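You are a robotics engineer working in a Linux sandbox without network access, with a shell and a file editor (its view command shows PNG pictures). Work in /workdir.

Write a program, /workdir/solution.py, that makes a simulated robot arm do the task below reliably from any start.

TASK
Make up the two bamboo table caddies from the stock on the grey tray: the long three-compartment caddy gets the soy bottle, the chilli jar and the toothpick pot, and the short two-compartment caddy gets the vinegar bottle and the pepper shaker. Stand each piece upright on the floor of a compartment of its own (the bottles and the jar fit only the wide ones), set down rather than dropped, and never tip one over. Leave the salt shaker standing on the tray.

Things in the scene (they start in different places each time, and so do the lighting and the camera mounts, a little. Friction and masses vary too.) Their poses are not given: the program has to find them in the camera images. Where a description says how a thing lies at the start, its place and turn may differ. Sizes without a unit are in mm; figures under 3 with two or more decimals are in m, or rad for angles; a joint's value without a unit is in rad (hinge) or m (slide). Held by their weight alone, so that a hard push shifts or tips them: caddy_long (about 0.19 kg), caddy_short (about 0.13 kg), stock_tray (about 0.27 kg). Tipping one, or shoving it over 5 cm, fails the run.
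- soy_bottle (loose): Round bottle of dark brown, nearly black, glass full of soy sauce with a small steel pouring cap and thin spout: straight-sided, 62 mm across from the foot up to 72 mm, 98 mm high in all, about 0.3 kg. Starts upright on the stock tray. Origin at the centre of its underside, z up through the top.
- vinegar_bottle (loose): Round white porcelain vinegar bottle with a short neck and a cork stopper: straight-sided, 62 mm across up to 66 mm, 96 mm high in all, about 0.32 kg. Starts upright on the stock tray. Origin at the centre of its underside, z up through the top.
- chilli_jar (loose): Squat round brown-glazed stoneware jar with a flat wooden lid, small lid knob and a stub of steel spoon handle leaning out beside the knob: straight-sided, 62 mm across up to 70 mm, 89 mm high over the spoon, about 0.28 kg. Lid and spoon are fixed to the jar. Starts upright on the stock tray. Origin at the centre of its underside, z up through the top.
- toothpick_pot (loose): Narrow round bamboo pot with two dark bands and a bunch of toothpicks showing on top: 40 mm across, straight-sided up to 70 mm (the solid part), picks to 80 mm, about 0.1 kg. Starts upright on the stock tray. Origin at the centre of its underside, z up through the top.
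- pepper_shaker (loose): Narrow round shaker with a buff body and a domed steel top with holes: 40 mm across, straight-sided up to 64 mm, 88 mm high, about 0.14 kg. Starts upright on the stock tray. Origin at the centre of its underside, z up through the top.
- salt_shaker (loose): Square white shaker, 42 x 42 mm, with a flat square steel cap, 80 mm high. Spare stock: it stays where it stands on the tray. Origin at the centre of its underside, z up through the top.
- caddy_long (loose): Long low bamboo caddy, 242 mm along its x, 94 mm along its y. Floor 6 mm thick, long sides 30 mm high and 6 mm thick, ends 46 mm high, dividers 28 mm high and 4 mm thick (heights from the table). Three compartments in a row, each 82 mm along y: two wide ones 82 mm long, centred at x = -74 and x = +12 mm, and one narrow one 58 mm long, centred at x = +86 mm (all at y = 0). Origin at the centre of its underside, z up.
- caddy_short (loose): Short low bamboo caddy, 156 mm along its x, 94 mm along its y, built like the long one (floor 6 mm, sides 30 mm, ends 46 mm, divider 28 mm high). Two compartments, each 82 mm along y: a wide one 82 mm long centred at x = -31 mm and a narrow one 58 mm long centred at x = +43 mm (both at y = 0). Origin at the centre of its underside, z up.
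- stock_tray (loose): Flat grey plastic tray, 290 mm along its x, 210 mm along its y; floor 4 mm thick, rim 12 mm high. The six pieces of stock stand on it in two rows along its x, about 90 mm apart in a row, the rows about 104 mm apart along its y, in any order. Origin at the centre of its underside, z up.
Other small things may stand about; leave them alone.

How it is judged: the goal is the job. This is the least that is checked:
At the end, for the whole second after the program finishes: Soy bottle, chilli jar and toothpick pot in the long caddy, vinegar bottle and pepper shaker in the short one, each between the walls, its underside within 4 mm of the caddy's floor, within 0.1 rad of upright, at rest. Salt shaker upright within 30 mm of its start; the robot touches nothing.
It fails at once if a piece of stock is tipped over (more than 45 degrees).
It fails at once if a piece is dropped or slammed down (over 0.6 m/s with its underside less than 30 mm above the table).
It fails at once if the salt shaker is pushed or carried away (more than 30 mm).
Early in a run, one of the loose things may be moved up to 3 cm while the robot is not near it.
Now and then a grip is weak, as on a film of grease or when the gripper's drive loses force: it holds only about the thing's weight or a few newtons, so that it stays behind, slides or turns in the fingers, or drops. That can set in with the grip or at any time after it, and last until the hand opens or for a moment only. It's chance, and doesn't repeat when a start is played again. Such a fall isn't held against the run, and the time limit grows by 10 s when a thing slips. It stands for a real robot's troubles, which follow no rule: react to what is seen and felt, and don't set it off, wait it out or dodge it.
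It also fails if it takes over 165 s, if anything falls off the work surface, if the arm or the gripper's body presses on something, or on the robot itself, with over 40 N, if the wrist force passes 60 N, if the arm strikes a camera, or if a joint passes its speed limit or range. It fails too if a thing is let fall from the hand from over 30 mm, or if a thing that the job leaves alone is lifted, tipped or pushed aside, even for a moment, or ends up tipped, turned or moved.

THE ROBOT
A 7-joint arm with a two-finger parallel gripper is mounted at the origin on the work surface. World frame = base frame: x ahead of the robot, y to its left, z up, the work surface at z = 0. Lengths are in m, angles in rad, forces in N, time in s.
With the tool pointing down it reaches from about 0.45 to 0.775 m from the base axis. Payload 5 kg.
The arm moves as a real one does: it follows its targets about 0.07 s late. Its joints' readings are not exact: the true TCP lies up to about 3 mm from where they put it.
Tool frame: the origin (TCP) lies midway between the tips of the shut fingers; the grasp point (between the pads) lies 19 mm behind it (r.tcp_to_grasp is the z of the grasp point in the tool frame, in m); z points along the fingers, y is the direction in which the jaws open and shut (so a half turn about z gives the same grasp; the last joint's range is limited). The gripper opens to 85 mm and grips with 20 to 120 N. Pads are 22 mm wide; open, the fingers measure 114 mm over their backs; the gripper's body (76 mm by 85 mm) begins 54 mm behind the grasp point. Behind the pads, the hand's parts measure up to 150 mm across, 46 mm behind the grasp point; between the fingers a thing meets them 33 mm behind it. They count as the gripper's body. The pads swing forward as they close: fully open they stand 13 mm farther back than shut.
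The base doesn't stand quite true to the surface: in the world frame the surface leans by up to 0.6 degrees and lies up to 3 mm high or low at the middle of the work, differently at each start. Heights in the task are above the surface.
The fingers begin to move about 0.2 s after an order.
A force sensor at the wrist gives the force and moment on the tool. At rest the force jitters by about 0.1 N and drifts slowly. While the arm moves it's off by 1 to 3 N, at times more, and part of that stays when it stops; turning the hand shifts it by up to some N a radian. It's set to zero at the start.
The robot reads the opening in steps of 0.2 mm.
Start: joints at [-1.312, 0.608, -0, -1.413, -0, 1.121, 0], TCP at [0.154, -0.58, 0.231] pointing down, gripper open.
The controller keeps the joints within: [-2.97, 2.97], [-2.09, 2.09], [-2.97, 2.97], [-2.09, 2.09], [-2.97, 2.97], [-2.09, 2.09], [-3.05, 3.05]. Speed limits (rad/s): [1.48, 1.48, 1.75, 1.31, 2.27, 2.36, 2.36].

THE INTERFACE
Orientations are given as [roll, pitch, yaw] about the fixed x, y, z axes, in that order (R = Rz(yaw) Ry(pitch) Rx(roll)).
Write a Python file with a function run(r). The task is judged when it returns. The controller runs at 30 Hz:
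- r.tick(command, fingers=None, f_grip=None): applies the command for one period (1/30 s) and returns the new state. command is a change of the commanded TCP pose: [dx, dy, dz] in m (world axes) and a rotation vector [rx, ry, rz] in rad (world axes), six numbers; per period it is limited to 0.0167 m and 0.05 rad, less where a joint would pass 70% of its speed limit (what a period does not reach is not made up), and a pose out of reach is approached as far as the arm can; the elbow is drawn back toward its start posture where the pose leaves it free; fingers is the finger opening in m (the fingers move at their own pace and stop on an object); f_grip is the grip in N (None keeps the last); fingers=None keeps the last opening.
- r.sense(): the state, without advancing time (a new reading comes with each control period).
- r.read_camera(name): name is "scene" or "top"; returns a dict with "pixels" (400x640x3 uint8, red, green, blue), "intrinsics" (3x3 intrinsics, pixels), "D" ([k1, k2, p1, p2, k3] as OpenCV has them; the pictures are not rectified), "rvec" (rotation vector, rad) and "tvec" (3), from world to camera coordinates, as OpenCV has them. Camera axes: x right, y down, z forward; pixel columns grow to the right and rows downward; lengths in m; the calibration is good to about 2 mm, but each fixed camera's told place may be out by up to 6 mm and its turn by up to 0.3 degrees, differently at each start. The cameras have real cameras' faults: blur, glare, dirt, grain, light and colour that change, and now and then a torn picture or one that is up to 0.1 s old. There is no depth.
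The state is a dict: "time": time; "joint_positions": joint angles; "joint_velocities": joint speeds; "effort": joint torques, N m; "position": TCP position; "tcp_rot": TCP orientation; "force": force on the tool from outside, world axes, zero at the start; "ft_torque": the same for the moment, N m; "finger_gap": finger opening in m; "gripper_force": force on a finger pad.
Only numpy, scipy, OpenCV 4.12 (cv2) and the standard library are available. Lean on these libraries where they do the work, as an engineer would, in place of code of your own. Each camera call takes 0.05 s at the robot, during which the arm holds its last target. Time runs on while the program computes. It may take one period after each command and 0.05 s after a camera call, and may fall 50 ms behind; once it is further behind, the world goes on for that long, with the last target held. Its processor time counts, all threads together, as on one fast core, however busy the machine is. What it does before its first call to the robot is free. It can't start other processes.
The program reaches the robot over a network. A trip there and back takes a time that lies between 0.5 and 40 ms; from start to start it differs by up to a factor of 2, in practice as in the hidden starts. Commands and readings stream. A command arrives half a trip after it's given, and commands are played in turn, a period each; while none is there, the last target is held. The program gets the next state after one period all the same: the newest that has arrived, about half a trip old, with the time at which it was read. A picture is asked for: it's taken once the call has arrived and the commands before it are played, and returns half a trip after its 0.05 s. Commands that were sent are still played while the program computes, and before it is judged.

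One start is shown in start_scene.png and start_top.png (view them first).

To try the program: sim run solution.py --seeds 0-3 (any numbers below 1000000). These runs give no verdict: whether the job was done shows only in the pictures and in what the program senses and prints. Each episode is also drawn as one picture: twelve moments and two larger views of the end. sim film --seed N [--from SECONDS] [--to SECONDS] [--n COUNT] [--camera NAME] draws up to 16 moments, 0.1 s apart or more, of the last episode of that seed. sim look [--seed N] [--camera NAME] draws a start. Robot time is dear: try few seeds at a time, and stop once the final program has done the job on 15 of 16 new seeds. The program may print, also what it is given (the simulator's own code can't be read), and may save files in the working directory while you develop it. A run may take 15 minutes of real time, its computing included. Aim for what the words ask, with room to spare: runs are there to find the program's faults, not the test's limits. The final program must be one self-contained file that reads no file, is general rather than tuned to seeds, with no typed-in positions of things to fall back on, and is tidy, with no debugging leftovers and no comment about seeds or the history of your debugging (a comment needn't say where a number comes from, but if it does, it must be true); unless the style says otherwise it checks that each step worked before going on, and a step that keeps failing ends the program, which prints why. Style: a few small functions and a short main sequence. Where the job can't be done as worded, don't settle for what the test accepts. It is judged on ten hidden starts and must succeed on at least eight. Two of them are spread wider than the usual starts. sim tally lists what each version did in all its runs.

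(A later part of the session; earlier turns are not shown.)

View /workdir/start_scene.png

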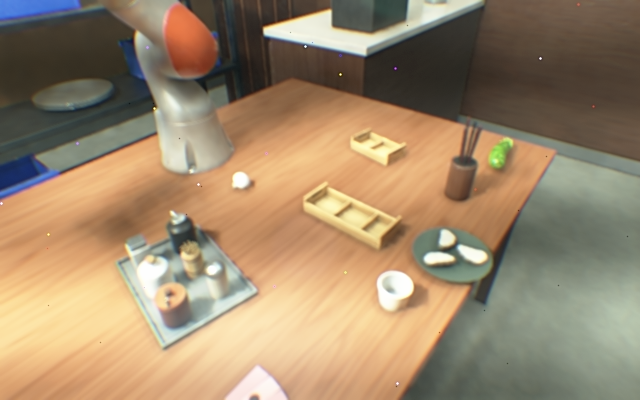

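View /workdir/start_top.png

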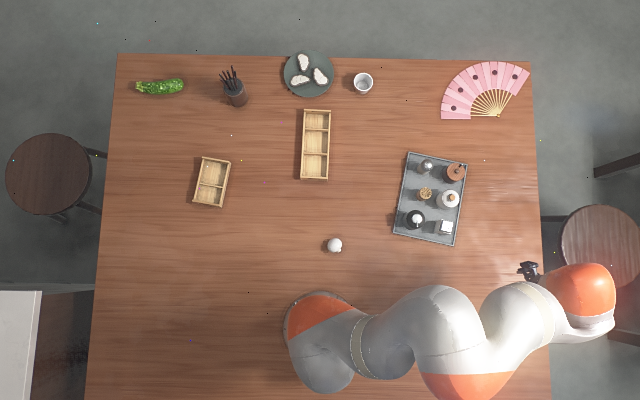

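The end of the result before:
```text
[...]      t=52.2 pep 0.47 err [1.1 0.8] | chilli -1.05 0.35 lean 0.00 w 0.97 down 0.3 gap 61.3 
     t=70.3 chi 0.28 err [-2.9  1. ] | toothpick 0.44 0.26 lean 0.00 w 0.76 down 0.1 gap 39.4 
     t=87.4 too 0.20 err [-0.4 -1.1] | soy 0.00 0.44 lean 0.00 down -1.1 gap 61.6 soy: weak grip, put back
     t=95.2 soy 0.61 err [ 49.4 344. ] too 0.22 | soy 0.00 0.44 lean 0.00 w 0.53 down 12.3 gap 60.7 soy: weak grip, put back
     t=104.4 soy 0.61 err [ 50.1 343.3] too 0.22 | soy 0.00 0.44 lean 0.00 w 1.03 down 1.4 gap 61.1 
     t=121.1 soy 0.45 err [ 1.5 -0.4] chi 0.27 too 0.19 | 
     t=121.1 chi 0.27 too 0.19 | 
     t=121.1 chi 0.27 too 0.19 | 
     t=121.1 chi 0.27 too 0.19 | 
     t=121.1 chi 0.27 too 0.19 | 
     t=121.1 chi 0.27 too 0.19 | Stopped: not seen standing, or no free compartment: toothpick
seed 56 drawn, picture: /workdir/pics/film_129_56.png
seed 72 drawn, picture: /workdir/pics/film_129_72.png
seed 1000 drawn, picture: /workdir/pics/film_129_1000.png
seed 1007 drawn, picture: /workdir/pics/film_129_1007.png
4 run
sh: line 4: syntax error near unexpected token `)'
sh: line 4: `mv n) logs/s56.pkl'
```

```bash
cd /workdir; sim run solution.py --seeds 2000-2007 | tee final2.txt | grep -v drawn
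```

```text
seed 2000: ran (113.64 s, 6.95 s of it while the program computed)
  peaks (forces smoothed over 0.04 s; joint_speed as a share of its limit): {'wrist_N': 14.24, 'joint_speed': 0.7}
  printed:
    vinegar: weak grip, put back
    Both caddies are made up.
seed 2001: ran (110.58 s, 6.9 s of it while the program computed)
  peaks (forces smoothed over 0.04 s; joint_speed as a share of its limit): {'wrist_N': 15.55, 'joint_speed': 0.7}
  printed:
    chilli: weak grip, put back
    Both caddies are made up.
seed 2002: ran (106.41 s, 6.63 s of it while the program computed)
  peaks (forces smoothed over 0.04 s; joint_speed as a share of its limit): {'wrist_N': 14.61, 'joint_speed': 0.7}
  printed:
    Both caddies are made up.
seed 2003: ran (113.64 s, 6.84 s of it while the program computed)
  peaks (forces smoothed over 0.04 s; joint_speed as a share of its limit): {'wrist_N': 13.91, 'joint_speed': 0.7}
  printed:
    Both caddies are made up.
seed 2004: ran (99.91 s, 6.54 s of it while the program computed)
  peaks (forces smoothed over 0.04 s; joint_speed as a share of its limit): {'wrist_N': 11.51, 'joint_speed': 0.7}
  printed:
    Both caddies are made up.
seed 2005: ran (103.72 s, 6.62 s of it while the program computed)
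  peaks (forces smoothed over 0.04 s; joint_speed as a share of its limit): {'wrist_N': 18.3, 'joint_speed': 0.7}
  printed:
    Both caddies are made up.
seed 2006: ran (110.01 s, 6.62 s of it while the program computed)
  peaks (forces smoothed over 0.04 s; joint_speed as a share of its limit): {'wrist_N': 13.81, 'joint_speed': 0.7}
  printed:
    Both caddies are made up.
seed 2007: ran (108.58 s, 6.28 s of it while the program computed)
  peaks (forces smoothed over 0.04 s; joint_speed as a share of its limit): {'wrist_N': 12.77, 'joint_speed': 0.7}
  printed:
    Both caddies are made up.
8 run
```

```bash
cd /workdir; sim run solution.py --seeds 2008-2015 | tee final3.txt | grep -v drawn; python3 - <<'E'
import cv2,glob,numpy as np
F=[cv2.imread(sorted(glob.glob(f'pics/film_*_{s}.png'))[-1]) for s in range(2000,2016)]
T=[np.hstack([cv2.resize(f[775:1015,130:480],(510,350),interpolation=cv2.INTER_CUBIC),f[750:1100,690:1160]]) for f in F]
for k in (0,1): cv2.imwrite(f'end{k}.png',np.vstack([np.hstack(T[8*k+i:8*k+i+2]) for i in range(0,8,2)]))
E
```

View /workdir/end0.png

View /workdir/end1.png

```text
seed 2008: ran (111.01 s, 6.69 s of it while the program computed)
  peaks (forces smoothed over 0.04 s; joint_speed as a share of its limit): {'wrist_N': 13.79, 'joint_speed': 0.7}
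  printed:
    soy: weak grip, put back
    Both caddies are made up.
seed 2009: ran (118.22 s, 6.83 s of it while the program computed)
  peaks (forces smoothed over 0.04 s; joint_speed as a share of its limit): {'wrist_N': 14.26, 'joint_speed': 0.7}
  printed:
    toothpick: weak grip, put back
    Both caddies are made up.
seed 2010: ran (113.53 s, 7.12 s of it while the program computed)
  peaks (forces smoothed over 0.04 s; joint_speed as a share of its limit): {'wrist_N': 17.39, 'joint_speed': 0.7}
  printed:
    Stopped: not seen standing, or no free compartment: toothpick
seed 2011: ran (105.56 s, 6.67 s of it while the program computed)
  peaks (forces smoothed over 0.04 s; joint_speed as a share of its limit): {'wrist_N': 14.76, 'joint_speed': 0.7}
  printed:
    Both caddies are made up.
seed 2012: ran (104.79 s, 6.59 s of it while the program computed)
  peaks (forces smoothed over 0.04 s; joint_speed as a share of its limit): {'wrist_N': 14.03, 'joint_speed': 0.7}
  printed:
    Both caddies are made up.
seed 2013: ran (101.91 s, 6.78 s of it while the program computed)
  peaks (forces smoothed over 0.04 s; joint_speed as a share of its limit): {'wrist_N': 16.48, 'joint_speed': 0.7}
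  printed:
    Both caddies are made up.
seed 2014: ran (109.93 s, 6.65 s of it while the program computed)
  peaks (forces smoothed over 0.04 s; joint_speed as a share of its limit): {'wrist_N': 20.28, 'joint_speed': 0.7}
  printed:
    vinegar: weak grip, put back
    Both caddies are made up.
seed 2015: ran (116.48 s, 7.03 s of it while the program computed)
  peaks (forces smoothed over 0.04 s; joint_speed as a share of its limit): {'wrist_N': 14.05, 'joint_speed': 0.7}
  printed:
    Both caddies are made up.
8 run
```

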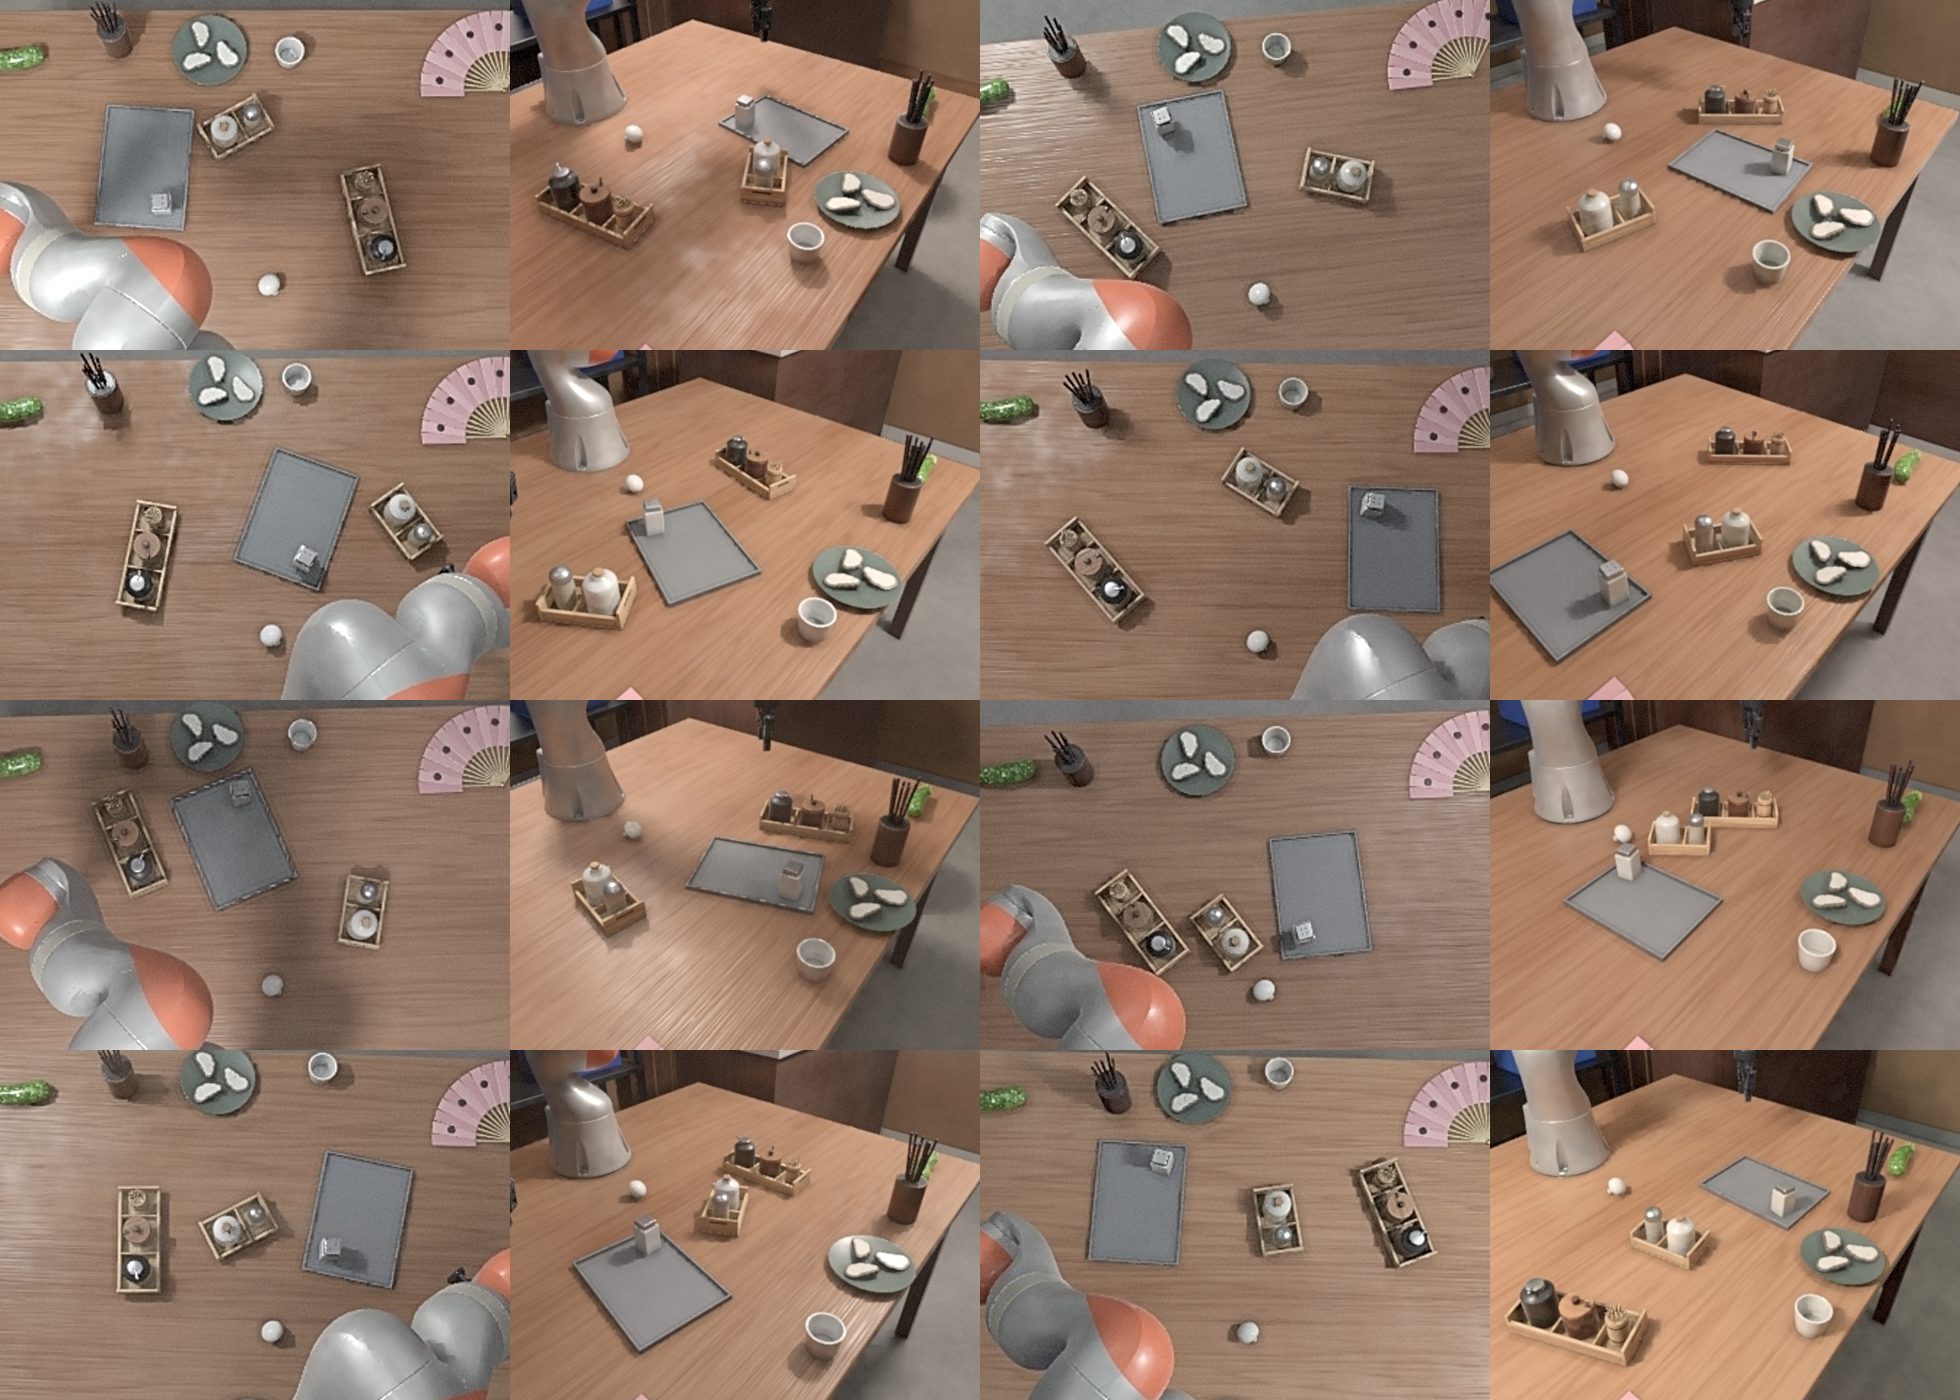

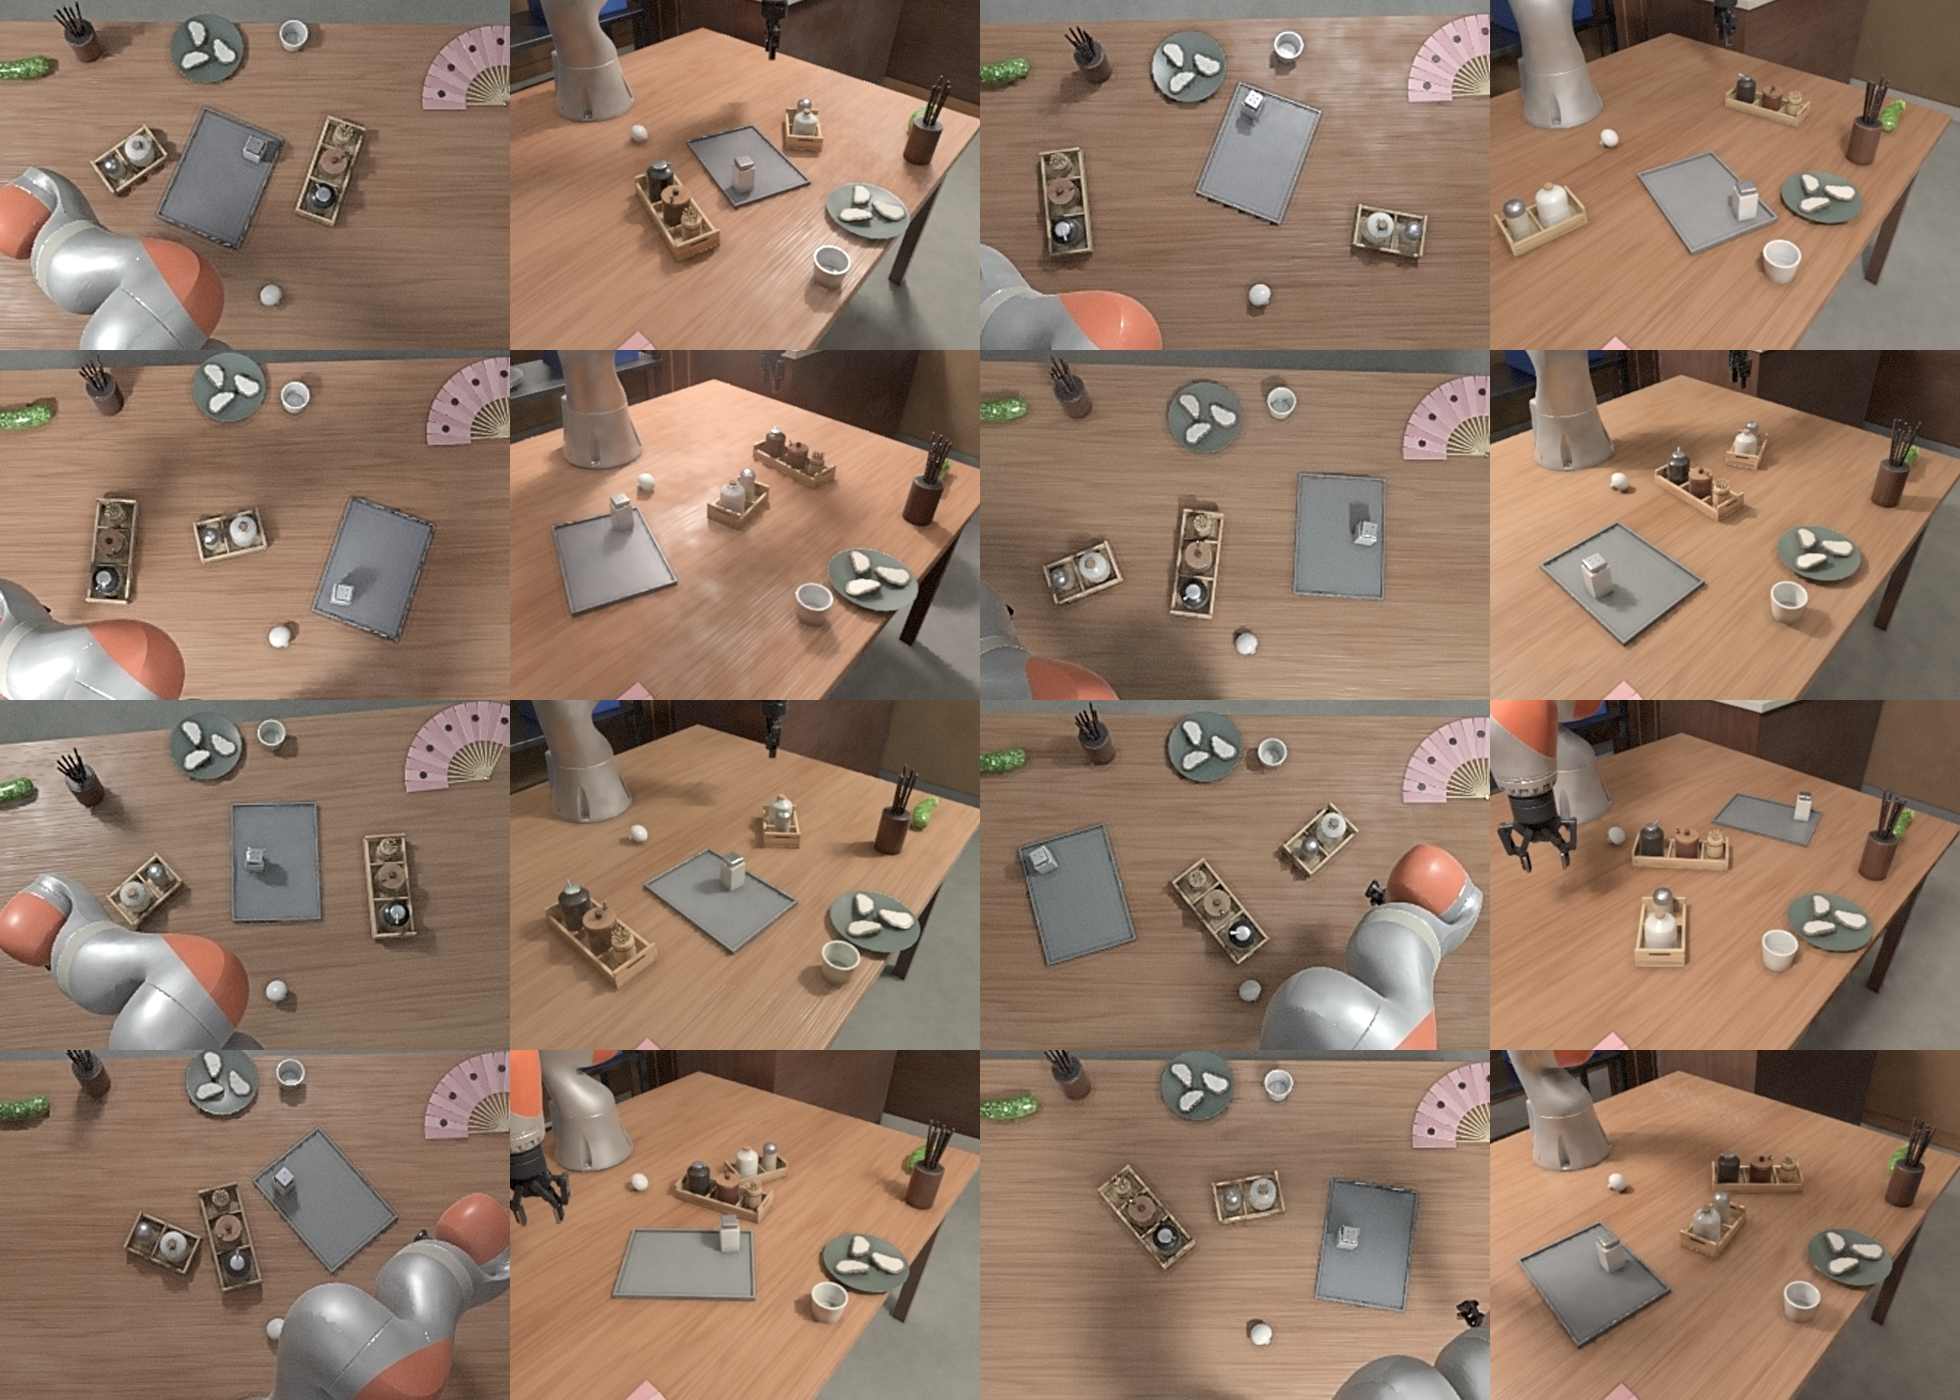

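```bash
cd /workdir; sim tally solution.py; grep -nE "#D|seed|open\(|pickle|print" solution.py; wc -l solution.py
```

```text
version 1, cap.py: 80 runs, on seeds 0-77,1000,1007; peak wrist force 0 N, highest fall 0 mm, largest shift of a thing to be left alone 0 mm
version 2, watch.py: 4 runs, on seeds 0-3; peak wrist force 0 N, highest fall 0 mm, largest shift of a thing to be left alone 0 mm
version 3, dev.py: 2 runs, on seeds 0-1; peak wrist force 64 N, highest fall 0 mm, largest shift of a thing to be left alone 0 mm
version 4, dev.py: 4 runs, on seeds 0-1,8-9; peak wrist force 4 N, highest fall 0 mm, largest shift of a thing to be left alone 0 mm
version 5, dev.py: 8 runs, on seeds 4-11; peak wrist force 38 N, highest fall 0 mm, largest shift of a thing to be left alone 0 mm
version 6, dev.py: 8 runs, on seeds 0,2-3,9,11,16,18-19; peak wrist force 34 N, highest fall 0 mm, largest shift of a thing to be left alone 0 mm
version 7, dev.py: 2 runs, on seeds 12,15; peak wrist force 15 N, highest fall 0 mm, largest shift of a thing to be left alone 0 mm
version 8, dev.py: 1 runs, on seeds 13; peak wrist force 12 N, highest fall 0 mm, largest shift of a thing to be left alone 0 mm
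version 9, dev.py: 8 runs, on seeds 1,14,17,20-24; peak wrist force 15 N, highest fall 0 mm, largest shift of a thing to be left alone 0 mm
version 10, solution.py: 8 runs, on seeds 1000-1007; peak wrist force 56 N, highest fall 4 mm, largest shift of a thing to be left alone 0 mm
version 11, dev.py: 4 runs, on seeds 56,72,1000,1007; peak wrist force 24 N, highest fall 0 mm, largest shift of a thing to be left alone 0 mm
version 12, solution.py as it stands: 16 runs, on seeds 2000-2015; peak wrist force 20 N, highest fall 0 mm, largest shift of a thing to be left alone 0 mm
205:def footprint(name, pose):
215:        options = [(pose, 1000 * footprint(name, pose)) for pose in poses]
403:    corners = np.vstack([footprint(*thing) for thing in scene.poses.items()])
509:        print(f"{name}: {trouble}")
545:        print("Both caddies are made up.")
547:        print("Stopped:", failure)
547 solution.py
```

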